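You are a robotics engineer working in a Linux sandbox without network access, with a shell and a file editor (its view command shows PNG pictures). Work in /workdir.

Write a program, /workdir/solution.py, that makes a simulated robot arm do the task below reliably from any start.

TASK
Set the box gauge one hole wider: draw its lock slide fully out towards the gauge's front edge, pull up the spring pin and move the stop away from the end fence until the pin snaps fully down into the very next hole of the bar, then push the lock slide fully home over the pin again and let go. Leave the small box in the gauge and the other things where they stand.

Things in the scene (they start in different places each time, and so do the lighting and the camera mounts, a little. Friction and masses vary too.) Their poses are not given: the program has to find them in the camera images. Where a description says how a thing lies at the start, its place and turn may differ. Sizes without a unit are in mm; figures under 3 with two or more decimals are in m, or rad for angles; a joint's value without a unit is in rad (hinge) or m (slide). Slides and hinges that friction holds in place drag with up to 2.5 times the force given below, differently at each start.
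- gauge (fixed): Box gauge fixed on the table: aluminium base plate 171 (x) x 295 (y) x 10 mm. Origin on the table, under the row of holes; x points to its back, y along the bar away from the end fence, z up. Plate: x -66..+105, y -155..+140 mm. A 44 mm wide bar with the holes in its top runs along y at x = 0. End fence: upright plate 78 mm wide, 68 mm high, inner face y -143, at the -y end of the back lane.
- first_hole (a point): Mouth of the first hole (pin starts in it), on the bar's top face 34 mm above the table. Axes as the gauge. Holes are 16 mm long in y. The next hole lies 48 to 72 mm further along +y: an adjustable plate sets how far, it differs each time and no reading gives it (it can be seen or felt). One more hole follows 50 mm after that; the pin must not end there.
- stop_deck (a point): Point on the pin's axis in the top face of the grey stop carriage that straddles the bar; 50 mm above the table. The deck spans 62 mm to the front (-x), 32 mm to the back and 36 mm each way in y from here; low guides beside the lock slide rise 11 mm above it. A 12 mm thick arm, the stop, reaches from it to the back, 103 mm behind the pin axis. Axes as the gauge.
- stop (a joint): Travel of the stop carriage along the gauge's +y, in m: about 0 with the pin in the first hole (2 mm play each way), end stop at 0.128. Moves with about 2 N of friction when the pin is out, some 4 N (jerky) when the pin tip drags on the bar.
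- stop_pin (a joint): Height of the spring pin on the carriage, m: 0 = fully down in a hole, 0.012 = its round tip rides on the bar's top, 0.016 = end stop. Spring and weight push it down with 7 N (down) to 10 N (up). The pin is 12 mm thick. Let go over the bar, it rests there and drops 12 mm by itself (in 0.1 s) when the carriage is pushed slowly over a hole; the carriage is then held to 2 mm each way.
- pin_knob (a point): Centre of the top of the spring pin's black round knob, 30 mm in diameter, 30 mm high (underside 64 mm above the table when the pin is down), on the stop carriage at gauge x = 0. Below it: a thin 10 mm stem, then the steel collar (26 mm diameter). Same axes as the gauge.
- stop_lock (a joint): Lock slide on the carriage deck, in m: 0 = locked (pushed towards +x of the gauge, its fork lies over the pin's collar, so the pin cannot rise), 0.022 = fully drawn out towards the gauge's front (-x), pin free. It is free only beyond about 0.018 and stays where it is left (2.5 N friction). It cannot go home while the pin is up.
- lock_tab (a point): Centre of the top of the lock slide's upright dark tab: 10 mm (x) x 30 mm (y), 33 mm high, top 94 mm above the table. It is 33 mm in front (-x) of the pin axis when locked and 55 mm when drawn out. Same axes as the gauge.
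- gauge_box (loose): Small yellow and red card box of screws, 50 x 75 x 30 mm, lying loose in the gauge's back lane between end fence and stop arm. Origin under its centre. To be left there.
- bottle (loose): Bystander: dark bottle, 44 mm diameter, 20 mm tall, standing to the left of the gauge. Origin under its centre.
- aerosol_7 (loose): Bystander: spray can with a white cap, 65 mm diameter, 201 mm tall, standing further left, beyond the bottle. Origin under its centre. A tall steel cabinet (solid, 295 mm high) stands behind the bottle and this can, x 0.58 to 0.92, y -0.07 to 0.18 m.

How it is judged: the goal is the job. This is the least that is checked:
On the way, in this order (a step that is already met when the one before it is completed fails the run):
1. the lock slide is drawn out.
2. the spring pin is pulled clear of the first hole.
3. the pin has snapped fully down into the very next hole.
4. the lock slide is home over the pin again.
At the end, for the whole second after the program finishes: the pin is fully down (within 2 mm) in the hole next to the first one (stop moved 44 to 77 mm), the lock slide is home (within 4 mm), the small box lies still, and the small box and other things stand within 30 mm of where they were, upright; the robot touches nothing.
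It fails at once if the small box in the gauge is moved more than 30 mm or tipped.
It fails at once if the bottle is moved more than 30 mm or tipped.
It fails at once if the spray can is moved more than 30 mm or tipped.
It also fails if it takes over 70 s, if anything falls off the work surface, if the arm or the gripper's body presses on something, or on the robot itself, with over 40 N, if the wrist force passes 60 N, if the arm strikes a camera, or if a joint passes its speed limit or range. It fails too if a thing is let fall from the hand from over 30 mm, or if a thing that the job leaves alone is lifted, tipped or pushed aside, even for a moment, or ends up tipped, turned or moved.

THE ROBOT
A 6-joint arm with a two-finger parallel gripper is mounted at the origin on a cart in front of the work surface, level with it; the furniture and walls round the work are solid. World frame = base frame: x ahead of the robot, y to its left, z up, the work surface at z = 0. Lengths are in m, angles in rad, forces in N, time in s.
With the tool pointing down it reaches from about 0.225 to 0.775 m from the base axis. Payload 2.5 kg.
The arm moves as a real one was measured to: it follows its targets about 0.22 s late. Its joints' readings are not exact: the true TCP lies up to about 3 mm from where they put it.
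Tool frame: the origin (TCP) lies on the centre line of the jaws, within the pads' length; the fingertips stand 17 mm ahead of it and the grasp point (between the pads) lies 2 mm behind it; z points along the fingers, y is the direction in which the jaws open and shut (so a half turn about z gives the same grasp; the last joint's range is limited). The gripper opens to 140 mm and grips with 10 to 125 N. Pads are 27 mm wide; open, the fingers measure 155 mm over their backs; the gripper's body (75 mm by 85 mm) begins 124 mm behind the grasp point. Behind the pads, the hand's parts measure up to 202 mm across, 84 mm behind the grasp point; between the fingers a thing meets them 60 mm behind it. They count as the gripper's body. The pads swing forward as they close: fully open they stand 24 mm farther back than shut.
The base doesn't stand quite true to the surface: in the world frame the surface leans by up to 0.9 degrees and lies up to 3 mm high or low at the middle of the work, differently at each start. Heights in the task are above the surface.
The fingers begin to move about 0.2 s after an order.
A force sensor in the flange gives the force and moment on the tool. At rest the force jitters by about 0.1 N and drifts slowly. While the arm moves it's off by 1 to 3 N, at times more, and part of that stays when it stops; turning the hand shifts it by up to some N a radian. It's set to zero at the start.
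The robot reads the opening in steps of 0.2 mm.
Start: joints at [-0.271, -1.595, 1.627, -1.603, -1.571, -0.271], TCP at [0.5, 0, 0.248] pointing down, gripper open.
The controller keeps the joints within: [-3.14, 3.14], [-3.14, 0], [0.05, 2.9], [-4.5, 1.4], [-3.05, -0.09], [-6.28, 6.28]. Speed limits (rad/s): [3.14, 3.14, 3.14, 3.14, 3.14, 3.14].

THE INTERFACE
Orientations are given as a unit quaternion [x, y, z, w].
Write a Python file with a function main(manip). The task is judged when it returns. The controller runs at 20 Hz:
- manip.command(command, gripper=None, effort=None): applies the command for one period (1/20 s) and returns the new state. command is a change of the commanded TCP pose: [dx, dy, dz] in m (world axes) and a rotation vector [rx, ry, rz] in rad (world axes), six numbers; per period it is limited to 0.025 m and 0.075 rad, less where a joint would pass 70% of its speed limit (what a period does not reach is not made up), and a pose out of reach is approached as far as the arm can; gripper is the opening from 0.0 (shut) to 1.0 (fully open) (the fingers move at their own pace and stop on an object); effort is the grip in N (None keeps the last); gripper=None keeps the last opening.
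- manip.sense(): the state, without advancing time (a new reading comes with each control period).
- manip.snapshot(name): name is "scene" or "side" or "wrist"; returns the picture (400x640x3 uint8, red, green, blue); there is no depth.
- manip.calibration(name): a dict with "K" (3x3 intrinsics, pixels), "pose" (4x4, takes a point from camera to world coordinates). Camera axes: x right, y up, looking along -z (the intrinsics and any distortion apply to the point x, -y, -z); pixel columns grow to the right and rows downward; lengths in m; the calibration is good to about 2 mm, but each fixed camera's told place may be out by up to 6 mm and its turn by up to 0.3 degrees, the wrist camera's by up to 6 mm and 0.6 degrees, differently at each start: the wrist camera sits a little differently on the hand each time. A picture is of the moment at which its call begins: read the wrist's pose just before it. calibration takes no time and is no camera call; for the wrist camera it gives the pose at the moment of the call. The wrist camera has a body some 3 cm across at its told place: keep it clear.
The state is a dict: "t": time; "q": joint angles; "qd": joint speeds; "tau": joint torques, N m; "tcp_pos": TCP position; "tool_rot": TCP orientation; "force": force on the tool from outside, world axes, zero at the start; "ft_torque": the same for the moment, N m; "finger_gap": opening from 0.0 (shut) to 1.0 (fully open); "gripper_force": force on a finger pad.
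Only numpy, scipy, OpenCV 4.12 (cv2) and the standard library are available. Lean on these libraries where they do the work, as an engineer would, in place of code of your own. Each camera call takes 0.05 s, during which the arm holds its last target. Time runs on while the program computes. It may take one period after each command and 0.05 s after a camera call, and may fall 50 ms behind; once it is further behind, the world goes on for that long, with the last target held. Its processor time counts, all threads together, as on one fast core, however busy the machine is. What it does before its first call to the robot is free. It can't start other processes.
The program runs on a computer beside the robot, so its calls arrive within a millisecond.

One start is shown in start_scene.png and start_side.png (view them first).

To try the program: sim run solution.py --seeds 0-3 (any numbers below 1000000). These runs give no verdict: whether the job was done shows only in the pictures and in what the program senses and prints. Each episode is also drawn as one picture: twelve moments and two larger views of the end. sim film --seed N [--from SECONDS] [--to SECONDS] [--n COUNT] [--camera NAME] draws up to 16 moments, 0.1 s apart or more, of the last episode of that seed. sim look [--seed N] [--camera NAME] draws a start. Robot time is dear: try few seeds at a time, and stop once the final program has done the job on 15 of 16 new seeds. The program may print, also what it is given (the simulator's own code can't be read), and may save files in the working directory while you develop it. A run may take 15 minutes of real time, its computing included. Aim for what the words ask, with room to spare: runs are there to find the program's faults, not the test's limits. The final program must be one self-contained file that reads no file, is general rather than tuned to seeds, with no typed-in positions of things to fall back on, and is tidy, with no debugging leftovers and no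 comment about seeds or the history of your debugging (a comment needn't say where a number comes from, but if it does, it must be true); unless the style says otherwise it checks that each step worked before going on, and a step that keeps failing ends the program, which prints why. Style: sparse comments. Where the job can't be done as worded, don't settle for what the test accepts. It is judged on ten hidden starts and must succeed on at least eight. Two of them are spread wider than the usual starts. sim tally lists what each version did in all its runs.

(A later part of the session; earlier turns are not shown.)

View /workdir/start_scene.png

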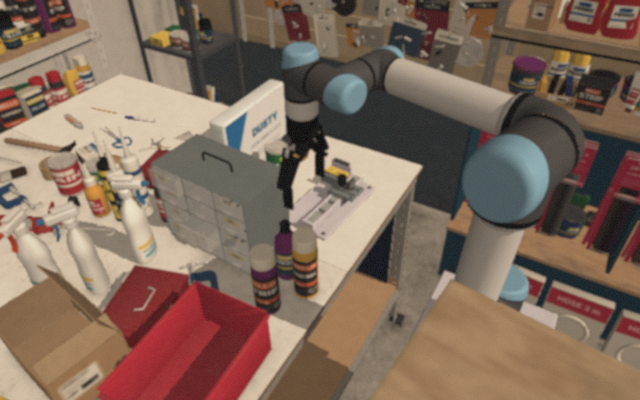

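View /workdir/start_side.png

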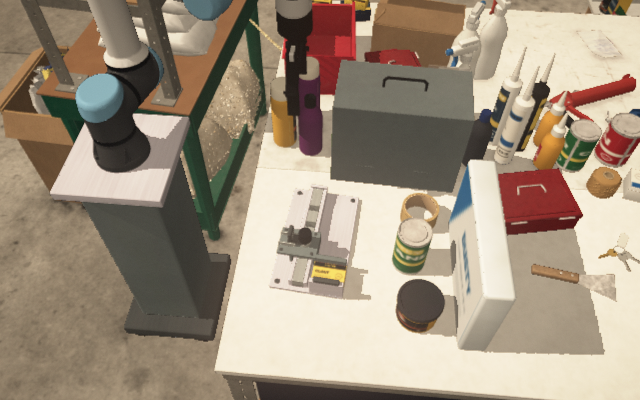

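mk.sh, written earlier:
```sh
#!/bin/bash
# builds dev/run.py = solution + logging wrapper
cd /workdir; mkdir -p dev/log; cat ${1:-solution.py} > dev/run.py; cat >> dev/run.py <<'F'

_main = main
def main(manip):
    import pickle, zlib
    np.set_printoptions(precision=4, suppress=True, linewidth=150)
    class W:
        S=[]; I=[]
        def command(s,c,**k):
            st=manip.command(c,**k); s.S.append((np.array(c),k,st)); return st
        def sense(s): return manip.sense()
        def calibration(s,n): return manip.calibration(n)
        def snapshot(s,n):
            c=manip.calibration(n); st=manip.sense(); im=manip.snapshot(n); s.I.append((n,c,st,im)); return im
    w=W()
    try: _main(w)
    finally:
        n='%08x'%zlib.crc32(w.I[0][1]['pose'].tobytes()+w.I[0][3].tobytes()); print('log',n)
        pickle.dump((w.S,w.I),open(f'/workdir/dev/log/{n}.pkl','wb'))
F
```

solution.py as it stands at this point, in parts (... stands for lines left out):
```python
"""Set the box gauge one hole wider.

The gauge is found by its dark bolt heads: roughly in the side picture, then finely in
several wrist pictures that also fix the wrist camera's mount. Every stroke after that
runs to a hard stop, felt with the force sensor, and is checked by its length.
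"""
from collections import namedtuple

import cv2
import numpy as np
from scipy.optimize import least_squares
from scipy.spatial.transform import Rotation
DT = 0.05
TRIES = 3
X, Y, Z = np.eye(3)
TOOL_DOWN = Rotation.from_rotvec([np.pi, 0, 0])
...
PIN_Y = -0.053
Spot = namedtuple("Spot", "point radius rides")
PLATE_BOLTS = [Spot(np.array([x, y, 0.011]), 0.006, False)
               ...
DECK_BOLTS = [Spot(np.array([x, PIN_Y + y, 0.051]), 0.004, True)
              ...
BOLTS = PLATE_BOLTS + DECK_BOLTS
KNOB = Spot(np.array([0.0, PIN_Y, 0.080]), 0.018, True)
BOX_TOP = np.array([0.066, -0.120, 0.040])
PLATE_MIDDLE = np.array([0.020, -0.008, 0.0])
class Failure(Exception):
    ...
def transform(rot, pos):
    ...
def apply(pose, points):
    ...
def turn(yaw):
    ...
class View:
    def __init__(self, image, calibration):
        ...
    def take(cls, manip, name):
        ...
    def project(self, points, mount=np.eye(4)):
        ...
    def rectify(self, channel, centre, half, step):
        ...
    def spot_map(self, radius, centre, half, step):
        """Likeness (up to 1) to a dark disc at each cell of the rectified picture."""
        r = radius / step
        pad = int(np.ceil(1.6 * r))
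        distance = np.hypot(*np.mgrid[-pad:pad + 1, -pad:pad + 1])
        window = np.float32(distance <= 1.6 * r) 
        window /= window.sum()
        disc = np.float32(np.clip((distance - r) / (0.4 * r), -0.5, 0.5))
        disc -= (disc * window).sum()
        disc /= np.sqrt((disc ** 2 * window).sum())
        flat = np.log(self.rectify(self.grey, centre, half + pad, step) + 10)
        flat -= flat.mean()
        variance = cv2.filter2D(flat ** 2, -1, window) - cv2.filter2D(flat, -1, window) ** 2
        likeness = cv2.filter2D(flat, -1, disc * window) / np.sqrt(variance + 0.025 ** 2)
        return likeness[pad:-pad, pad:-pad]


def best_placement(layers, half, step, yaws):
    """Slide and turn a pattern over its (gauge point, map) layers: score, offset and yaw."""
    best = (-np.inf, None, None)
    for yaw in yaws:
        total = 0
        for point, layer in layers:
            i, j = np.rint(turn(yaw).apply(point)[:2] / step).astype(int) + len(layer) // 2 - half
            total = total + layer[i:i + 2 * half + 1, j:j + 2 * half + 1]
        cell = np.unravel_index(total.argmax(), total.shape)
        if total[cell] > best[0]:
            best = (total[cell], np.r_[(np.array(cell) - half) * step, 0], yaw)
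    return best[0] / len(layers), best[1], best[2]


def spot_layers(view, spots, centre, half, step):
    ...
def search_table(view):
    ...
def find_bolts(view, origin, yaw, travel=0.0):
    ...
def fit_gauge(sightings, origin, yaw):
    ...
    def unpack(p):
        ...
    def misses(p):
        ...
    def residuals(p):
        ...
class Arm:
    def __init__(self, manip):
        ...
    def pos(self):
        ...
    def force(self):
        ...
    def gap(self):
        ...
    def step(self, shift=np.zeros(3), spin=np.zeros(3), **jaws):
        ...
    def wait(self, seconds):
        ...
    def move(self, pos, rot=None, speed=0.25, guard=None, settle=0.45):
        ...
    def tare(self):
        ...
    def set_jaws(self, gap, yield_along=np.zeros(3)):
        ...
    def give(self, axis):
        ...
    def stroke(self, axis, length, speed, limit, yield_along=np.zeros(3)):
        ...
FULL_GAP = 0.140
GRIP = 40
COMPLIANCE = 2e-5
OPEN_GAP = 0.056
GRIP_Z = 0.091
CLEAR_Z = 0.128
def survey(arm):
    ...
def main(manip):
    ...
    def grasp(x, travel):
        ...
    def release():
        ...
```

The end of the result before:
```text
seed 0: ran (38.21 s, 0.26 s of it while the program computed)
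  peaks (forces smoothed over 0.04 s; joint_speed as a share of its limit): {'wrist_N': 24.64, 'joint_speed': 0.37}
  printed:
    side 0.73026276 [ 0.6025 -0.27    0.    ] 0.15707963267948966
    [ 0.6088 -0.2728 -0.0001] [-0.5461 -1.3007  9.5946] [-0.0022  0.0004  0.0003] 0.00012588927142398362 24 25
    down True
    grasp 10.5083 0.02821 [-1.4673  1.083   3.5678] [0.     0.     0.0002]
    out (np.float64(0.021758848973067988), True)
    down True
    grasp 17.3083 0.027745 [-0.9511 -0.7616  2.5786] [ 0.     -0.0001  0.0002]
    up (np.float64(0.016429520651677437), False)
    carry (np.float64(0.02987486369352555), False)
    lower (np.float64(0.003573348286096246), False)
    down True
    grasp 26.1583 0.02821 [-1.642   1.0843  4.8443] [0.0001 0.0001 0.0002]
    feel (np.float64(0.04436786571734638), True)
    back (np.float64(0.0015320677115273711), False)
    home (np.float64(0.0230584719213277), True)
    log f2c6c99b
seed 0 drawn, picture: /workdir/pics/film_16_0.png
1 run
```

```bash
cd /workdir/dev; cat > plot.py <<'E'
import sys,pickle,numpy as np,cv2
from scipy.spatial.transform import Rotation as R
S,I=pickle.load(open(f'/workdir/dev/log/{sys.argv[1]}.pkl','rb'))
t0,t1=float(sys.argv[2]),float(sys.argv[3])
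S=[s for s in S if t0<=s[2]['t']<=t1]
t=np.array([s[2]['t'] for s in S]); G=(R.from_quat(S[len(S)//2][2]['tool_rot'])*R.from_rotvec([np.pi,0,0])).as_matrix()
F=np.array([s[2]['force'] for s in S])@G; P=np.array([s[2]['tcp_pos'] for s in S])@G*1000; P-=P[0]; g=np.array([[s[2]['finger_gap']*140,s[2]['gripper_force']] for s in S])
im=np.full((1000,1500,3),255,np.uint8)
for k,(A,h0,h,st) in enumerate(((F,10,480,5),(P,510,300,20),(g,830,150,20))):
    lo,hi=A.min()-1,A.max()+1; yy=lambda v:h0+h-(v-lo)/(hi-lo)*h; xx=lambda v:40+(v-t[0])/(t[-1]-t[0])*1450
    for v in np.arange(np.ceil(lo/st)*st,hi,st): cv2.line(im,(40,int(yy(v))),(1490,int(yy(v))),(220,)*3); cv2.putText(im,f'{v:.0f}',(2,int(yy(v))),0,.4,0)
    for v in np.arange(np.ceil(t[0]),t[-1]): cv2.line(im,(int(xx(v)),h0),(int(xx(v)),h0+h),(220,)*3); cv2.putText(im,f'{v:.0f}',(int(xx(v)),998),0,.4,0)
    for j in range(A.shape[1]): cv2.polylines(im,[np.c_[xx(t),yy(A[:,j])].astype(np.int32)],False,((0,0,255),(0,160,0),(255,0,0))[j],1,cv2.LINE_AA)
cv2.imwrite('/workdir/dev/plot.png',im)
E
python3 plot.py f2c6c99b 7.5 40
```

View /workdir/dev/plot.png

View /workdir/pics/film_16_0.png

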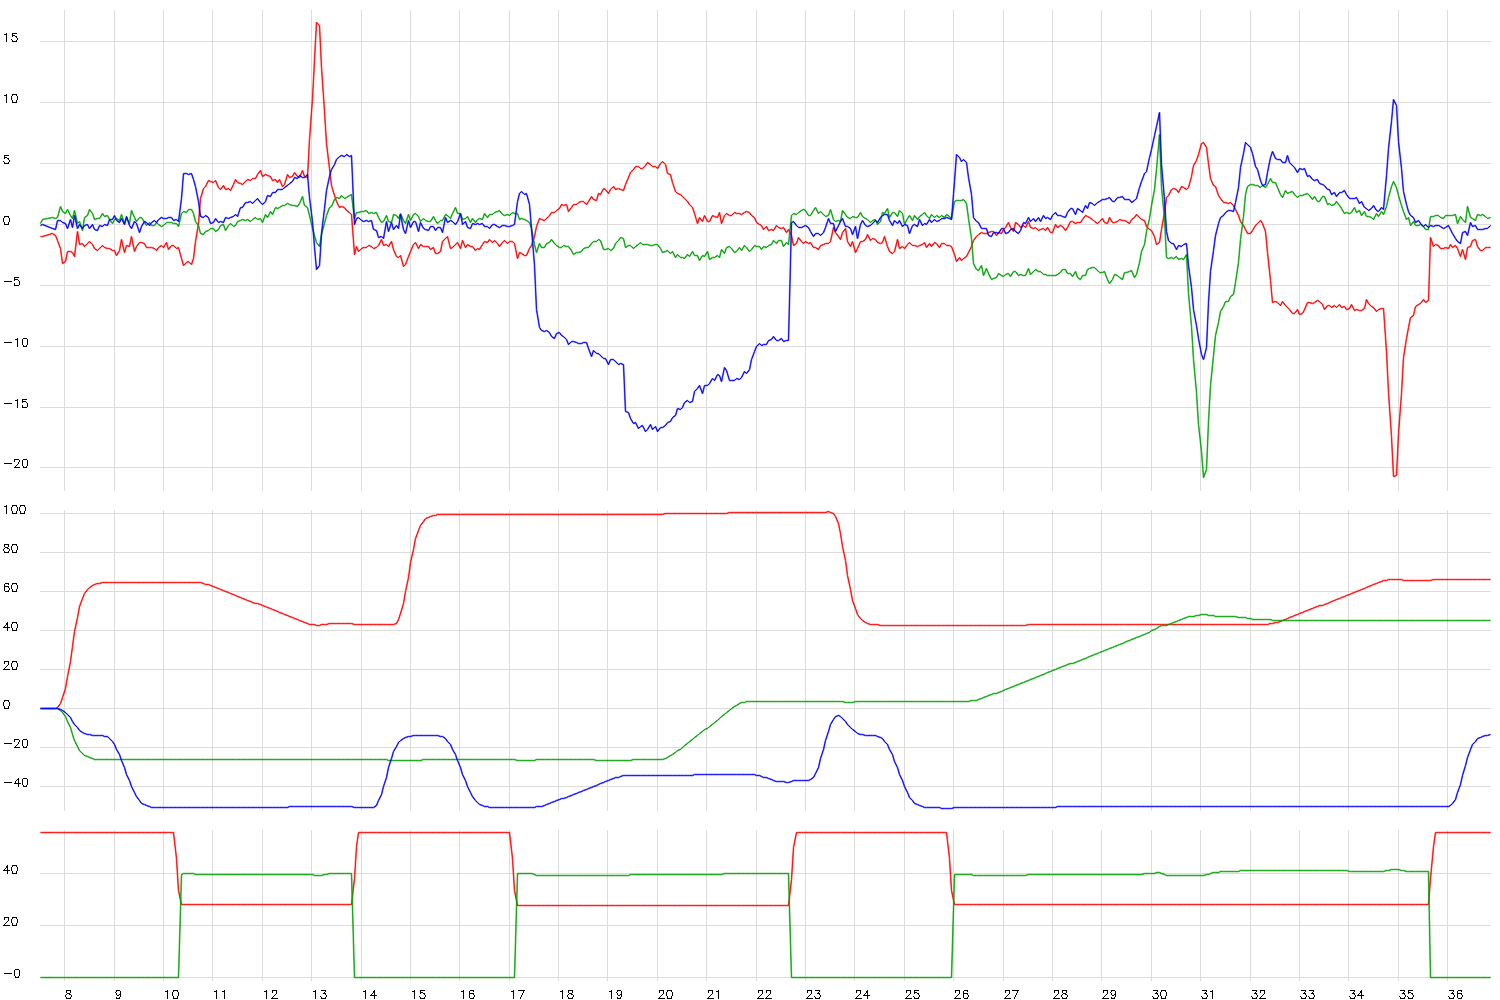

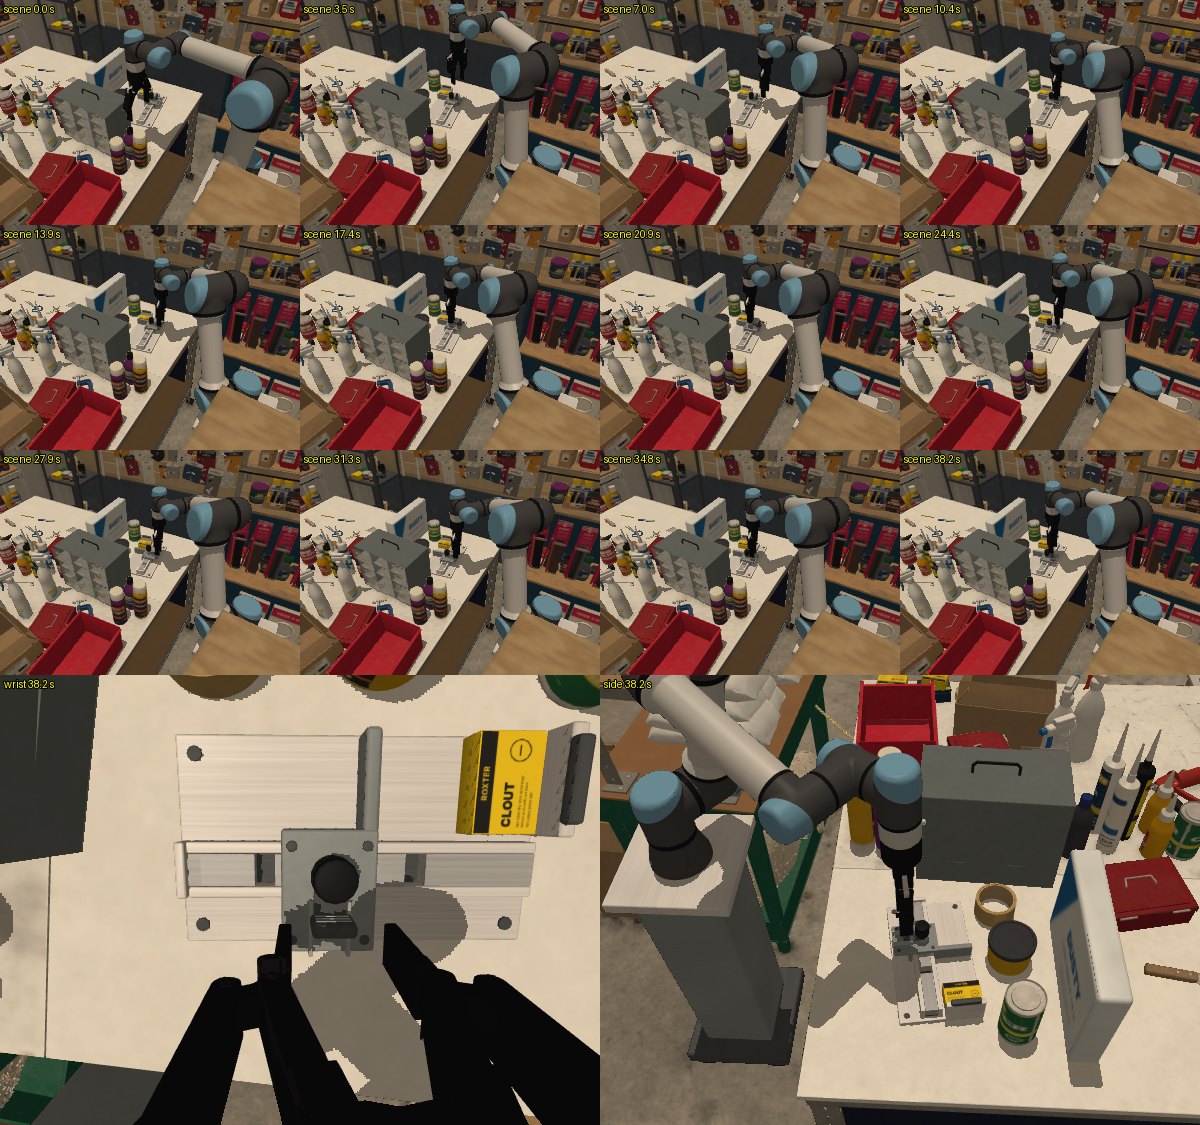

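```bash
cd /workdir; cat > solution.py <<'E'
"""Set the box gauge one hole wider.

The gauge is found by its dark bolt heads: roughly in the side picture, then finely in
several wrist pictures that also fix the wrist camera's mount. The lock slide, the pin and
the stop are each moved until a hard stop is felt, and checked by how far they went.
"""
from collections import namedtuple
from contextlib import contextmanager

import cv2
import numpy as np
from scipy.optimize import least_squares
from scipy.spatial.transform import Rotation

DT = 0.05
TRIES = 3
X, Y, Z = np.eye(3)
TOOL_DOWN = Rotation.from_rotvec([np.pi, 0, 0])

# The gauge in its own frame, m. PIN_Y and the bolts' places were measured in wrist pictures.
PIN_Y = -0.053
Spot = namedtuple("Spot", "point radius on_stop")
BOLTS = ([Spot(np.array([x, y, 0.011]), 0.006, False)
          for x, y in ((0.091, 0.126), (-0.052, 0.126), (-0.052, -0.141))]
         + [Spot(np.array([x, PIN_Y + y, 0.051]), 0.004, True)
            for x in (0.021, -0.053) for y in (0.028, -0.028)])
KNOB = Spot(np.array([0.0, PIN_Y, 0.080]), 0.018, True)
BOX_TOP = np.array([0.066, -0.120, 0.040])
PLATE_MIDDLE = np.array([0.020, -0.008, 0.0])
TAB_X = -0.033
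LOCK_STROKE = 0.022
PIN_RIDING, PIN_STROKE = 0.012, 0.016
BETWEEN_HOLES = 0.028
NEXT_HOLE = (0.046, 0.081)  # travel at which the next hole can block the stop, with play and flex

FULL_GAP, OPEN_GAP, HELD_GAP = 0.140, 0.056, 0.029
GRIP_Z, CLEAR_Z, TRANSIT_Z = 0.091, 0.140, 0.260
GRIP_FORCE, STOP_FORCE, BUMP_FORCE = 40, 17, 10
FEEL_SPEED = 0.010
COMPLIANCE = 2e-5  # m per N and period


class Failure(Exception):
    pass


def attempt(step, *args):
    for _ in range(TRIES - 1):
        try:
            return step(*args)
        except Failure as why:
            print(f"trying again: {why}")
    return step(*args)


def transform(rot, pos):
    pose = np.eye(4)
    pose[:3, :3], pose[:3, 3] = rot.as_matrix(), pos
    return pose


def apply(pose, points):
    return points @ pose[:3, :3].T + pose[:3, 3]


def turn(yaw):
    return Rotation.from_rotvec(yaw * Z)


class View:
    def __init__(self, image, calibration):
        self.K, self.pose = np.array(calibration["K"]), np.array(calibration["pose"])
        rgb = image.astype(np.float32)
        self.grey = cv2.cvtColor(rgb, cv2.COLOR_RGB2GRAY)
        self.yellow = np.clip((rgb[..., :2].min(axis=2) - rgb[..., 2]) / 80, 0, 1)

    @classmethod
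    def take(cls, manip, name):
        calibration = manip.calibration(name)
        return cls(manip.snapshot(name), calibration)

    def project(self, points, mount=np.eye(4)):
        q = apply(np.linalg.inv(self.pose @ mount), points) * [1, -1, -1]
        return q[..., :2] / q[..., 2:] * np.diag(self.K)[:2] + self.K[:2, 2]

    def rectify(self, channel, centre, half, step):
        """The channel laid on the level plane through centre; first index x, second y."""
        n = 2 * half + 1
        corners = np.float32([[0, 0], [n, 0], [n, n], [0, n]])
        points = centre + np.c_[(corners[:, ::-1] - half) * step, np.zeros(4)]
        warp = cv2.getPerspectiveTransform(corners, np.float32(self.project(points)))
        return cv2.warpPerspective(channel, warp, (n, n), borderMode=cv2.BORDER_REPLICATE,
                                   flags=cv2.INTER_LINEAR | cv2.WARP_INVERSE_MAP)

    def spot_map(self, radius, centre, half, step):
        """Likeness (up to 1) to a dark disc at each cell of the rectified picture."""
        r = radius / step
        pad = int(np.ceil(1.6 * r))
        distance = np.hypot(*np.mgrid[-pad:pad + 1, -pad:pad + 1])
        window = np.float32(distance <= 1.6 * r)
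        window /= window.sum()
        disc = np.float32(np.clip((distance - r) / (0.4 * r), -0.5, 0.5))
        disc -= (disc * window).sum()
        disc /= np.sqrt((disc ** 2 * window).sum())
        flat = np.log(self.rectify(self.grey, centre, half + pad, step) + 10)
        flat -= flat.mean()
        variance = cv2.filter2D(flat ** 2, -1, window) - cv2.filter2D(flat, -1, window) ** 2
        likeness = cv2.filter2D(flat, -1, disc * window) / np.sqrt(variance + 0.025 ** 2)
        return likeness[pad:-pad, pad:-pad]


def spot_layers(view, spots, centre, half, step):
    maps = {}
    for point, radius, _ in spots:
        if radius not in maps:
            likeness = view.spot_map(radius, centre + point[2] * Z, half + int(0.17 / step), step)
            maps[radius] = cv2.dilate(np.maximum(likeness, 0) ** 2, np.ones((3, 3)))
    return [(spot.point, maps[spot.radius]) for spot in spots]


def best_placement(layers, half, step, yaws):
    """Slide and turn a pattern over its (gauge point, map) layers: score, offset and yaw."""
    placements = []
    for yaw in yaws:
        total = 0
        for point, layer in layers:
            i, j = np.rint(turn(yaw).apply(point)[:2] / step).astype(int) + len(layer) // 2 - half
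            total = total + layer[i:i + 2 * half + 1, j:j + 2 * half + 1]
        cell = np.unravel_index(total.argmax(), total.shape)
        placements.append((total[cell] / len(layers), np.r_[(np.array(cell) - half) * step, 0], yaw))
    return max(placements, key=lambda placement: placement[0])


def search_table(manip):
    """Rough origin and yaw of the gauge, wherever it is in front of the arm."""
    view = View.take(manip, "side")
    centre, half, step = 0.5 * X, 240, 0.0025
    layers = spot_layers(view, BOLTS + [KNOB], centre, half, step)
    yellow = view.rectify(view.yellow, centre + BOX_TOP[2] * Z, len(layers[0][1]) // 2, step)
    layers.append((BOX_TOP, cv2.blur(yellow, (9, 9))))
    score, offset, yaw = best_placement(layers, half, step, np.radians(np.arange(-60, 61, 1.5)))
    if score < 0.38:
        raise Failure("the gauge is not to be seen in the side picture")
    return centre + offset, yaw


def find_bolts(view, origin, yaw):
    """(view, bolt, pixel) for each bolt head seen clearly near a rough gauge pose."""
    half, step = 18, 0.002
    layers = spot_layers(view, BOLTS, origin, half, step)
    _, offset, yaw = best_placement(layers, half, step, yaw + np.radians(np.arange(-5, 5.1, 0.5)))
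    half, step = 20, 0.00025
    sightings = []
    for bolt in BOLTS:
        guess = origin + offset + turn(yaw).apply(bolt.point)
        likeness = view.spot_map(bolt.radius, guess, half, step)
        cell = np.array(np.unravel_index(likeness.argmax(), likeness.shape)) - half
        if likeness.max() > 0.85 and np.abs(cell).max() < half:
            sightings.append((view, bolt, view.project(guess + np.r_[cell * step, 0])))
    return sightings


def fit_gauge(sightings, origin, yaw):
    """Fit gauge pose, camera mount error and stop travel: pose, travel, sightings that agree."""
    start = np.r_[origin, 0, 0, yaw, np.zeros(7)]
    spread = np.r_[0.05, 0.05, 0.003, 0.007, 0.007, 0.2, [0.004] * 3, [0.007] * 3, 0.002]

    def gauge_pose(p):
        return transform(Rotation.from_euler("xyz", p[3:6]), p[:3])

    def misses(p):
        gauge, mount = gauge_pose(p), transform(Rotation.from_rotvec(p[9:12]), p[6:9])
        return np.array([view.project(apply(gauge, bolt.point + bolt.on_stop * p[12] * Y), mount) - pixel
                         for view, bolt, pixel in sightings]).reshape(-1, 2)

    def residuals(p):
        return np.r_[misses(p).ravel() / 0.4, (p - start) / spread]

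    p = least_squares(residuals, start, x_scale=spread, loss="soft_l1").x
    p = least_squares(residuals, p, x_scale=spread, loss="cauchy", f_scale=2).x
    return gauge_pose(p), p[12], np.sum(np.linalg.norm(misses(p), axis=1) < 1.5)


class Arm:
    def __init__(self, manip):
        self.manip = manip
        self.state = manip.sense()
        self.bias = np.zeros(3)
        self.sync()

    @property
    def pos(self):
        return np.array(self.state["tcp_pos"])

    @property
    def force(self):
        return self.state["force"] - self.bias

    @property
    def gap(self):
        return self.state["finger_gap"] * FULL_GAP

    def sync(self):
        """Take the present pose for the commanded one; only valid at rest and out of contact."""
        self.target, self.rot = self.pos, Rotation.from_quat(self.state["tool_rot"])

    def step(self, shift=np.zeros(3), spin=np.zeros(3), **jaws):
        self.state = self.manip.command(np.r_[shift, spin], **jaws)
        self.target = self.target + shift
        self.rot = Rotation.from_rotvec(spin) * self.rot

    def tare(self):
        readings = []
        for _ in range(3):
            self.step()
            readings.append(self.state["force"])
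        self.bias = np.mean(readings, axis=0)

    def move(self, pos, rot=None, speed=0.25, settle=0.45, guard=np.inf):
        origin, shift = self.target, pos - self.target
        spin = np.zeros(3) if rot is None else (rot * self.rot.inv()).as_rotvec()
        seconds = max(1.6 * np.linalg.norm(shift) / speed, 1.3 * np.linalg.norm(spin), 0.4)
        progress = 0.5 - 0.5 * np.cos(np.linspace(0, np.pi, int(seconds / DT) + 2))
        for part in np.r_[np.diff(progress), np.zeros(round(settle / DT))]:
            self.step(part * shift, part * spin)
            if np.linalg.norm(self.force) > guard:
                self.move(origin)
                raise Failure("the hand met something on its way")

    def give_way(self, axes):
        """A small shift that eases the force along each of the axes."""
        shift = np.zeros(3)
        for axis in axes:
            force = self.force @ axis
            shift += axis * np.clip(COMPLIANCE * (force - np.clip(force, -2, 2)), -0.0004, 0.0004)
        return shift

    def set_jaws(self, gap, soft=()):
        self.step(gripper=gap / FULL_GAP, effort=GRIP_FORCE)
        gaps = []
        while len(gaps) < 9 or (np.ptp(gaps[-4:]) > 0.0003 and len(gaps) < 50):
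            self.step(self.give_way(soft))
            gaps.append(self.gap)

    def stroke(self, axis, length, soft=(), speed=FEEL_SPEED):
        """Go along axis, at most length, until a hard stop is felt: (distance, blocked)."""
        start, end = self.pos, self.target + length * axis
        for _ in range(int((length / speed + 0.4) / DT)):
            self.step(axis * min(speed * DT, (end - self.target) @ axis) + self.give_way(soft))
            if -self.force @ axis > STOP_FORCE:
                distance = (self.pos - start) @ axis
                self.step(axis * ((self.pos - self.target) @ axis))
                self.move(self.target, settle=0)
                return distance, True
        return (self.pos - start) @ axis, False


def survey(arm, origin, yaw, sightings):
    """Look at the gauge from several sides and heights: its pose and the stop's travel."""
    lens = arm.rot.inv().apply(arm.manip.calibration("wrist")["pose"][:3, 3] - arm.pos)
    high = (((-0.5, 0.25, 0.0), (0.5, 0.25, 0.0)), 6)
    low = (((0.0, 0.17, 0.01), (0.0, CLEAR_Z, 0.04)), 12)
    for stations, needed in (high, low):
        for twist, height, back in stations:
            rot = turn(yaw + twist) * TOOL_DOWN
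            pos = origin + turn(yaw).apply(PLATE_MIDDLE - back * X) - rot.apply(lens)
            arm.move(np.r_[pos[:2], height], rot, settle=0.6)
            arm.sync()
            sightings += find_bolts(View.take(arm.manip, "wrist"), origin, yaw)
        gauge, travel, agreeing = fit_gauge(sightings, origin, yaw)
        if agreeing < max(needed, 0.6 * len(sightings)):
            raise Failure("the wrist camera cannot make out the gauge's bolts")
    return gauge, travel


class Job:
    """The jaws close along the bar, where the lock's tab and the knob are equally wide."""

    def __init__(self, arm, gauge, travel):
        self.arm, self.gauge = arm, gauge
        self.back, self.along, self.up = gauge[:3, :3].T
        self.lock = 0.0
        above_tab = apply(gauge, np.array([TAB_X, PIN_Y + travel, CLEAR_Z]))
        arm.move(above_tab, Rotation.from_matrix(gauge[:3, :3]) * TOOL_DOWN)

    @property
    def travel(self):
        """The stop's travel; the hand stays in line with the stop throughout."""
        return (self.arm.pos - self.gauge[:3, 3]) @ self.along - PIN_Y

    @contextmanager
    def holding(self, x, name):
        arm = self.arm
        arm.tare()
        arm.move(apply(self.gauge, np.array([x, PIN_Y + self.travel, GRIP_Z])), speed=0.08, guard=BUMP_FORCE)
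        arm.tare()
        try:
            arm.set_jaws(0, soft=[self.along])
            if abs(arm.gap - HELD_GAP) > 0.004:
                raise Failure(f"the jaws closed to {arm.gap * 1000:.0f} mm, which is not the {name}")
            yield
        finally:
            arm.set_jaws(OPEN_GAP)

    def slide_lock(self, outwards):
        """Run the held lock slide to one end; true if it met its hard stop there."""
        sign, end = (1, LOCK_STROKE) if outwards else (-1, 0.0)
        distance, blocked = self.arm.stroke(-sign * self.back, abs(end - self.lock) + 0.007,
                                            soft=[self.along, self.up])
        self.lock = np.clip(self.lock + sign * distance, 0, LOCK_STROKE)
        arrived = blocked and abs(self.lock - end) < 0.003
        if arrived:
            self.lock = end
        return arrived

    def draw_lock(self):
        with self.holding(TAB_X - self.lock, "lock's tab"):
            if not self.slide_lock(outwards=True):
                raise Failure(f"the lock slide did not reach its outer stop ({self.lock * 1000:.0f} mm out)")

    def lift_pin_onto_bar(self):
        arm = self.arm
        with self.holding(0.0, "knob"):
            lift, _ = arm.stroke(self.up, PIN_STROKE + 0.005, soft=[self.back, self.along])
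            if lift < PIN_RIDING + 0.002:
                arm.stroke(-self.up, lift)
                raise Failure(f"the pin rose only {lift * 1000:.0f} mm")
            arm.stroke(self.along, BETWEEN_HOLES - self.travel, soft=[self.back], speed=2 * FEEL_SPEED)
            arm.stroke(-self.up, 0.003)
            if self.travel < BETWEEN_HOLES / 2:
                raise Failure("the stop would not move with the pin pulled up")

    def snap_and_lock(self):
        """Push the stop along by the tab, which leaves the pin free to snap, then lock it."""
        arm = self.arm
        with self.holding(TAB_X - self.lock, "lock's tab"):
            _, blocked = arm.stroke(self.along, NEXT_HOLE[1] - self.travel, soft=[self.up])
            if not blocked:
                arm.stroke(-self.along, self.travel - BETWEEN_HOLES, soft=[self.up])
                raise Failure("the pin did not snap into the next hole")
            arm.stroke(-self.along, 0.003, soft=[self.up])
            if self.travel < NEXT_HOLE[0] - 0.003:
                raise Failure(f"the stop jammed after {self.travel * 1000:.0f} mm, short of the next hole")
            # The lock only goes home over a pin that is fully down.
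            if not self.slide_lock(outwards=False):
                short = self.lock
                self.slide_lock(outwards=True)
                raise Failure(f"the lock slide did not reach its inner stop ({short * 1000:.0f} mm out)")

    def withdraw(self):
        self.arm.move(self.arm.target + (CLEAR_Z - GRIP_Z) * self.up, speed=0.12)


def main(manip):
    arm = Arm(manip)
    try:
        origin, yaw = attempt(search_table, manip)
        arm.step(gripper=OPEN_GAP / FULL_GAP, effort=GRIP_FORCE)
        # Sideways first, to be past the cabinet before the hand turns or reaches out.
        arm.move(np.array([arm.pos[0], origin[1], TRANSIT_Z]), settle=0)
        job = Job(arm, *attempt(survey, arm, origin, yaw, []))
        try:
            for step in (job.draw_lock, job.lift_pin_onto_bar, job.snap_and_lock):
                attempt(step)
        finally:
            job.withdraw()
        print(f"done: the stop moved {job.travel * 1000:.1f} mm and is locked in the next hole")
    except Failure as why:
        print(f"gave up: {why}")
E
python3 - <<'E'
s=open('/workdir/dev/mk.sh').read()
s=s.replace("_main = main\n","""_main = main
_stroke=Arm.stroke
def _s(self,axis,length,*a,**k):
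    r=_stroke(self,axis,length,*a,**k); print('  t%.1f'%self.state['t'],np.round(axis).astype(int),'%.1f -> %.1f'%(length*1e3,r[0]*1e3),r[1]); return r
Arm.stroke=_s
_sj=Arm.set_jaws
def _j(self,gap,**k):
    p=self.pos; _sj(self,gap,**k)
    if gap==0: print('  grasp %.1f'%(self.gap*1e3),self.force.round(1),((self.pos-p)*1e3).round(1))
Arm.set_jaws=_j
_fg=fit_gauge
def fit_gauge(s,o,y):
    r=_fg(s,o,y); print('  fit',r[0][:3,3],Rotation.from_matrix(r[0][:3,:3]).as_euler('xyz',degrees=True).round(2),round(r[1]*1e3,1),r[2],len(s)); return r
""").replace("try: _main(w)","try: _main(w); w.snapshot('wrist')")
open('/workdir/dev/mk.sh','w').write(s)
E
dev/mk.sh; sim run dev/run.py --seeds 2,5,10,11 || true
```

```text
seed 2: ran (37.75 s, 0.35 s of it while the program computed)
  peaks (forces smoothed over 0.04 s; joint_speed as a share of its limit): {'wrist_N': 25.53, 'joint_speed': 0.39}
  printed:
      fit [ 0.5477 -0.3407 -0.0021] [ -0.17  -0.71 -12.82] 0.8 12 12
      fit [ 0.548  -0.3404 -0.0022] [ -0.39  -0.88 -12.91] 0.2 22 22
      grasp 28.1 [-0.4  1.3  3.5] [0.1 0.1 0.2]
      t14.9 [-1  0  0] 29.0 -> 22.8 True
      grasp 27.6 [-1.1  0.8  3.4] [ 0.1 -0.   0.3]
      t20.4 [0 0 1] 21.0 -> 16.6 True
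      t22.1 [0 1 0] 27.4 -> 26.6 False
      t22.8 [ 0  0 -1] 3.0 -> 2.8 False
      grasp 28.1 [-0.8  1.3  4. ] [0.1 0.1 0.2]
      t30.9 [0 1 0] 53.4 -> 43.0 True
      t31.6 [ 0 -1  0] 3.0 -> 1.5 False
      t34.8 [1 0 0] 29.0 -> 23.1 True
    done: the stop moved 67.8 mm and is locked in the next hole
    log 67800e6d
seed 5: ran (36.92 s, 0.42 s of it while the program computed)
  peaks (forces smoothed over 0.04 s; joint_speed as a share of its limit): {'wrist_N': 23.94, 'joint_speed': 0.4}
  printed:
      fit [ 0.6305 -0.3058 -0.003 ] [ -0.11  -0.33 -17.55] 2.4 14 14
      fit [ 0.6308 -0.3066 -0.0029] [ -0.27  -1.57 -17.16] 3.0 23 25
      grasp 28.1 [-1.3 -0.   2.9] [-0.  -0.2  0.2]
      t14.9 [-1  0  0] 29.0 -> 22.9 True
      grasp 27.6 [-1.3 -0.4  2.9] [ 0.  -0.2  0.3]
      t20.4 [0 0 1] 21.0 -> 16.5 True
      t22.0 [0 1 0] 25.1 -> 24.5 False
      t22.7 [ 0  0 -1] 3.0 -> 2.7 False
      grasp 28.2 [-0.7  1.2  2.8] [0.1 0.1 0.2]
      t30.1 [0 1 0] 52.9 -> 34.7 True
      t30.7 [ 0 -1  0] 3.0 -> 1.4 False
      t33.9 [1 0 0] 29.0 -> 23.0 True
    done: the stop moved 60.1 mm and is locked in the next hole
    log 5ac067f6
seed 10: ran (35.56 s, 0.41 s of it while the program computed)
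  peaks (forces smoothed over 0.04 s; joint_speed as a share of its limit): {'wrist_N': 25.38, 'joint_speed': 0.38}
  printed:
      fit [ 0.5376 -0.3003 -0.002 ] [-0.09 -0.27  5.71] 1.7 12 12
      fit [ 0.5381 -0.3007 -0.0019] [-0.26 -0.91  5.75] 2.2 23 25
      grasp 28.2 [-0.9  0.8  3.2] [0.1 0.  0.2]
      t14.2 [-1  0  0] 29.0 -> 21.1 True
      grasp 27.7 [-0.6 -0.6  3.3] [ 0.1 -0.2  0.3]
      t19.5 [0 0 1] 21.0 -> 16.5 True
      t21.2 [0 1 0] 26.0 -> 25.1 False
      t21.8 [ 0  0 -1] 3.0 -> 2.8 False
      grasp 28.2 [-1.3  1.9  4.4] [0.1 0.2 0.2]
      t28.7 [0 1 0] 53.3 -> 29.8 True
      t29.3 [ 0 -1  0] 3.0 -> 1.5 False
      t32.6 [1 0 0] 29.0 -> 23.2 True
    done: the stop moved 55.1 mm and is locked in the next hole
    log df3347ad
seed 11: ran (37.85 s, 0.35 s of it while the program computed)
  peaks (forces smoothed over 0.04 s; joint_speed as a share of its limit): {'wrist_N': 23.35, 'joint_speed': 0.39}
  printed:
      fit [ 0.6185 -0.3044 -0.0021] [-0.05 -1.33 -2.45] 4.6 12 12
      fit [ 0.6189 -0.3043 -0.0024] [-0.49 -2.04 -2.31] 4.2 23 23
      grasp 28.2 [-1.1  1.8  3.3] [0.1 0.1 0.2]
      t14.4 [-1  0  0] 29.0 -> 22.7 True
      grasp 27.7 [-1.1  0.   2.5] [ 0.  -0.1  0.3]
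      t19.9 [0 0 1] 21.0 -> 16.5 True
      t21.4 [0 1 0] 23.7 -> 23.0 False
      t22.1 [ 0  0 -1] 3.0 -> 2.9 False
      grasp 28.2 [-1.   0.   2.6] [-0.  -0.1  0.2]
      t30.9 [0 1 0] 53.1 -> 50.2 True
      t31.6 [ 0 -1  0] 3.0 -> 1.4 False
      t34.9 [1 0 0] 29.0 -> 23.2 True
    done: the stop moved 75.6 mm and is locked in the next hole
    log 6a7bd27b
seed 2 drawn, picture: /workdir/pics/film_20_2.png
seed 5 drawn, picture: /workdir/pics/film_20_5.png
seed 10 drawn, picture: /workdir/pics/film_20_10.png
seed 11 drawn, picture: /workdir/pics/film_20_11.png
4 run
```

```bash
cd /workdir/dev; cat > cal.py <<'E'
import sys; sys.path.insert(0,'/workdir')
from solution import *
import glob,pickle,os
np.set_printoptions(precision=2, suppress=True, linewidth=150)
class M:
    def __init__(s,c,im): s.c,s.im=c,im
    def calibration(s,n): return s.c
    def snapshot(s,n): return s.im
E=[]
for f in sorted(glob.glob('log/*.pkl'),key=os.path.getmtime):
    S,I=pickle.load(open(f,'rb')); o,y=search_table(M(I[0][1],I[0][3]))
    ims=I[1:5]+([d for d in pickle.load(open('d2.pkl','rb'))] if 'f2c6' in f else [])
    sg=[(v,[i for i,b2 in enumerate(BOLTS) if b2 is b][0],p) for n,c,s,im in ims for v,b,p in find_bolts(View(im,c),o,y)]
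    E.append((f,o,y,sg))
P0=np.array([b.point for b in BOLTS])
def model(m):
    P=P0.copy(); P[0,0]+=m[0]; P[2,1]+=m[1]; P[3:5,0]+=m[2]; P[5:,0]+=m[3]; P[3::2,1]+=m[4]; P[4::2,1]-=m[4]; P[3:,2]+=m[5]; return P
spread=np.r_[0.05,0.05,0.003,0.007,0.007,0.2,[0.004]*3,[0.007]*3,0.02]
def res(x):
    P=model(x[:8]); out=[x[:6]/.005,x[6:8]/[.05,.01]*W]
    for k,(f,o,y,sg) in enumerate(E):
        p=x[8+13*k:21+13*k]; g=transform(Rotation.from_euler('xyz',p[3:6]),p[:3]); mt=transform(Rotation.from_rotvec(p[9:12]),p[6:9])
        for v,i,px in sg:
            u=v.project(apply(g,P[i]+(i>2)*p[12]*Y),mt); n=(u-v.K[:2,2])/v.K[0,0]; u=v.K[:2,2]+n*(1+x[6]*n@n+x[7])*v.K[0,0]; out.append((u-px)/.3)
        out.append((p-np.r_[o,0,0,y,np.zeros(7)])/spread)
    return np.concatenate(out)
for W in (1e4,1):
    x0=np.r_[np.zeros(8),np.concatenate([np.r_[o,0,0,y,np.zeros(7)] for f,o,y,sg in E])]
    r=least_squares(res,x0,loss='soft_l1',x_scale=.01,max_nfev=25); print(r.cost,np.median(abs(r.fun))*.3,r.x[6:8]*100); print(model(r.x)*1000)
    for k in range(len(E)):
        p=r.x[8+13*k:21+13*k]; print(E[k][0],p[:3]*1e3,np.degrees(p[3:6]),p[6:9]*1e3,np.degrees(p[9:12]),round(p[12]*1e3,1))
E
time python3 cal.py; python3 -c "
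import cv2,numpy as np,glob,pickle,os
F=sorted(glob.glob('log/*.pkl'),key=os.path.getmtime)[1:]
I=[np.hstack([pickle.load(open(f,'rb'))[1][k][3][:300,70:570,::-1] for k in (2,4,-1)]) for f in F]
cv2.imwrite('m.png',np.vstack(I))"
```

View /workdir/dev/m.png

```text
39.12195899661357 0.0755693830879762 [ 0. -0.]
[[  88.1   126.     11.  ]
 [ -52.    126.     11.  ]
 [ -52.   -138.64   11.  ]
 [  17.87  -25.13   50.43]
 [  17.87  -80.87   50.43]
 [ -54.17  -25.13   50.43]
 [ -54.17  -80.87   50.43]]
log/f2c6c99b.pkl [ 610.58 -273.98    3.79] [ 0.1  -0.02  8.92] [-3.18  1.64 -0.52] [ 0.18 -0.51 -0.65] 2.9
log/6a7bd27b.pkl [ 620.21 -304.77   -0.91] [-0.14 -0.15 -2.76] [-0.72  1.84  2.27] [ 0.26  0.36 -0.  ] 5.4
log/df3347ad.pkl [ 539.77 -301.53   -0.24] [0.21 0.49 5.49] [3.23 1.47 0.77] [ 0.1  -0.37 -0.29] 4.1
log/67800e6d.pkl [ 549.11 -342.25   -0.85] [  0.15  -0.09 -13.05] [-0.43  1.87  2.13] [ 0.16  0.17 -0.06] 2.8
log/5ac067f6.pkl [ 631.87 -307.83   -1.07] [  0.24   0.1  -17.46] [-1.54 -6.48  1.09] [ 0.11 -0.07  0.11] 4.7
38.598139301935156 0.0712078226434869 [ 0.32 -0.15]
[[  88.15  126.     11.  ]
 [ -52.    126.     11.  ]
 [ -52.   -138.87   11.  ]
 [  17.89  -25.11   50.51]
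 [  17.89  -80.89   50.51]
 [ -54.2   -25.11   50.51]
 [ -54.2   -80.89   50.51]]
log/f2c6c99b.pkl [ 610.57 -273.88    3.73] [0.13 0.04 8.9 ] [-3.18  1.63 -0.55] [ 0.18 -0.51 -0.66] 2.7
log/6a7bd27b.pkl [ 620.19 -304.66   -0.92] [-0.15 -0.11 -2.78] [-0.76  1.76  2.27] [ 0.26  0.36 -0.02] 5.3
log/df3347ad.pkl [ 539.7  -301.46   -0.25] [0.22 0.56 5.44] [3.14 1.39 0.77] [ 0.1  -0.37 -0.33] 4.0
log/67800e6d.pkl [ 549.08 -342.17   -0.84] [  0.16  -0.03 -13.02] [-0.35  1.78  2.1 ] [ 0.16  0.17 -0.02] 2.7
log/5ac067f6.pkl [ 631.86 -307.73   -1.09] [  0.25   0.17 -17.49] [-1.58 -6.57  1.11] [ 0.11 -0.07  0.09] 4.6

real	0m22.670s
user	0m33.878s
sys	0m0.311s
```

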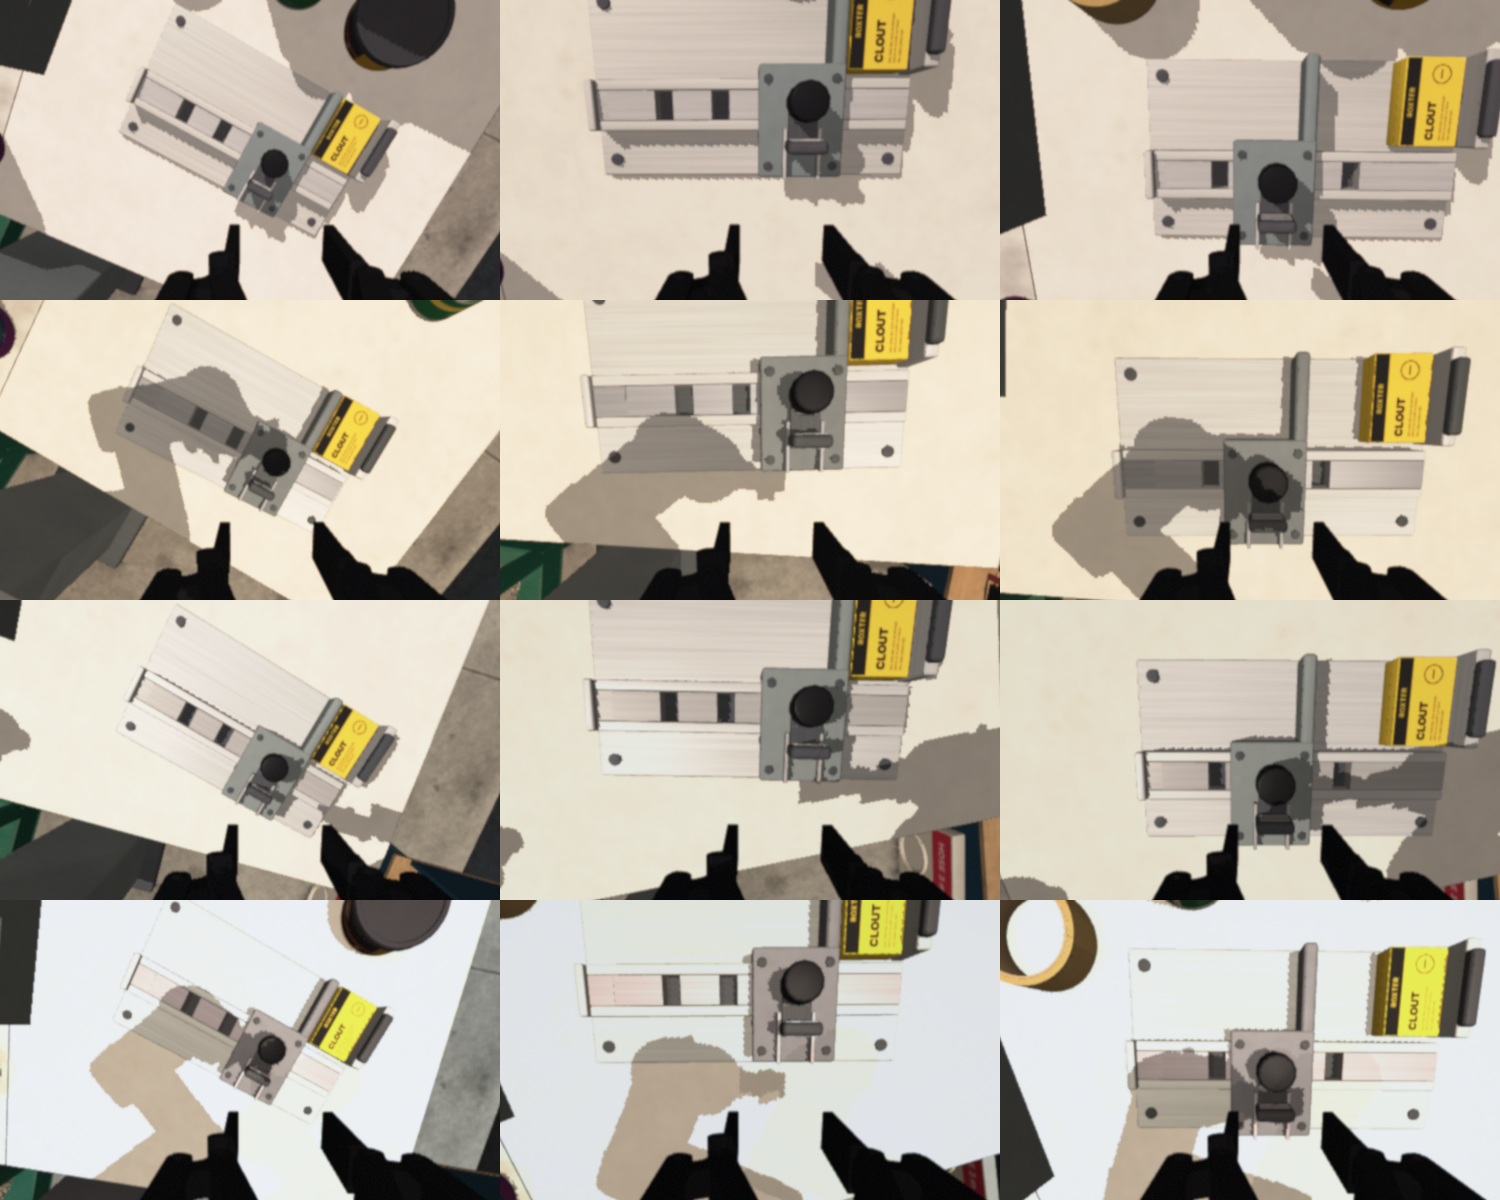

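```bash
cd /workdir; python3 - <<'E'
s=open('solution.py').read()
def rep(a,b):
    global s
    assert s.count(a)==1,a; s=s.replace(a,b)
rep("PIN_Y = -0.053","PIN_Y = -0.050")
rep("((0.091, 0.126), (-0.052, 0.126), (-0.052, -0.141))","((0.090, 0.125), (-0.050, 0.125), (-0.050, -0.140))")
rep("PIN_Y + y, 0.051]","PIN_Y + y, 0.0505]")
rep("(0.021, -0.053)","(0.020, -0.052)")
rep("0.140, 0.056, 0.029","0.140, 0.056, 0.028")
rep("= 40, 17, 10","= 45, 19, 10")
rep("sign, end = (1, LOCK_STROKE) if outwards else (-1, 0.0)","sign, end, slack = (1, LOCK_STROKE, 0.006) if outwards else (-1, 0.0, 0.002)")
rep("abs(self.lock - end) < 0.003","abs(self.lock - end) < slack")
rep('f"done: the stop moved {job.travel * 1000:.1f} mm and is locked in the next hole"','f"done: the pin is locked in the next hole, about {job.travel * 1000:.0f} mm along"')
open('solution.py','w').write(s)
t=s.replace("""            for step in (job.draw_lock, job.lift_pin_onto_bar, job.snap_and_lock):
                attempt(step)
""","""            try: job.lift_pin_onto_bar()
            except Failure as e: print('EXPECTED',e)
            job.draw_lock(); job.lift_pin_onto_bar()
            with job.holding(TAB_X-job.lock,'tab'):
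                print('home with pin up:',job.slide_lock(False),job.lock); print('out',job.slide_lock(True))
            attempt(job.snap_and_lock)
""")
open('dev/fault.py','w').write(t)
E
dev/mk.sh dev/fault.py; sim run dev/run.py --seeds 9
```

```text
seed 9: ran (50.58 s, 0.33 s of it while the program computed)
  peaks (forces smoothed over 0.04 s; joint_speed as a share of its limit): {'wrist_N': 25.48, 'joint_speed': 0.37}
  printed:
      fit [ 0.5313 -0.2949  0.0011] [-0.06  0.27 24.09] 1.0 14 14
      fit [ 0.5312 -0.295   0.0011] [-0.13  0.54 24.07] 1.0 27 27
      grasp 27.3 [-0.1 -0.3  2.9] [ 0.1 -0.2  0.3]
      t12.3 [0 0 1] 21.0 -> 2.1 True
      t12.9 [ 0  0 -1] 2.1 -> 1.1 False
    EXPECTED the pin rose only 2 mm
      grasp 27.7 [-1.7  1.3  4.4] [-0.  -0.   0.3]
      t18.6 [-1  0  0] 29.0 -> 23.0 True
      grasp 27.3 [-1.1  1.1  3.1] [ 0.1 -0.   0.3]
      t24.0 [0 0 1] 21.0 -> 16.6 True
      t25.7 [0 1 0] 26.8 -> 25.8 False
      t26.4 [ 0  0 -1] 3.0 -> 2.8 False
      grasp 27.7 [-1.   1.   3.6] [-0.  -0.   0.2]
      t32.5 [1 0 0] 29.0 -> 23.3 True
    home with pin up: True 0.0
      t35.9 [-1  0  0] 29.0 -> 23.8 True
    out True
      grasp 27.7 [-1.6  1.6  4.5] [-0.   0.   0.3]
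      t43.6 [0 1 0] 53.7 -> 46.1 True
      t44.3 [ 0 -1  0] 3.0 -> 1.7 False
      t47.6 [1 0 0] 29.0 -> 23.5 True
    done: the pin is locked in the next hole, about 71 mm along
    log 62f93d29
seed 9 drawn, picture: /workdir/pics/film_21_9.png
1 run
```

```bash
cd /workdir/dev; python3 plot.py 62f93d29 19 49; cd ..; sim film --seed 9 --from 26 --to 46 --n 12 --camera wrist
```

View /workdir/dev/plot.png

```text
picture: /workdir/pics/part_0_9.png
```

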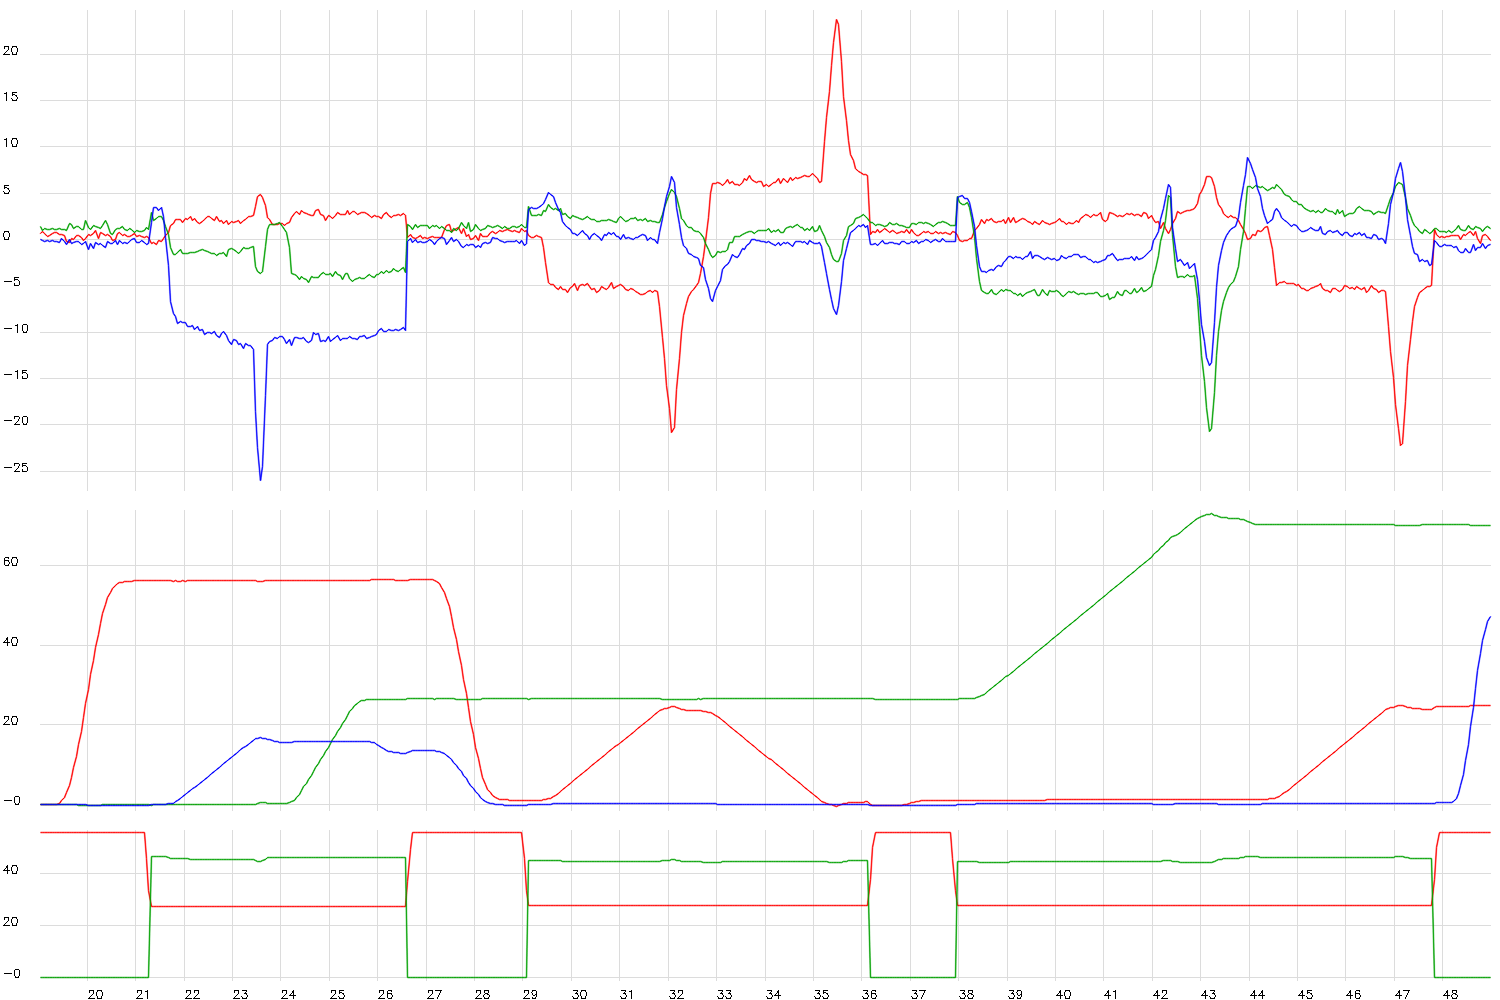

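View /workdir/pics/part_0_9.png

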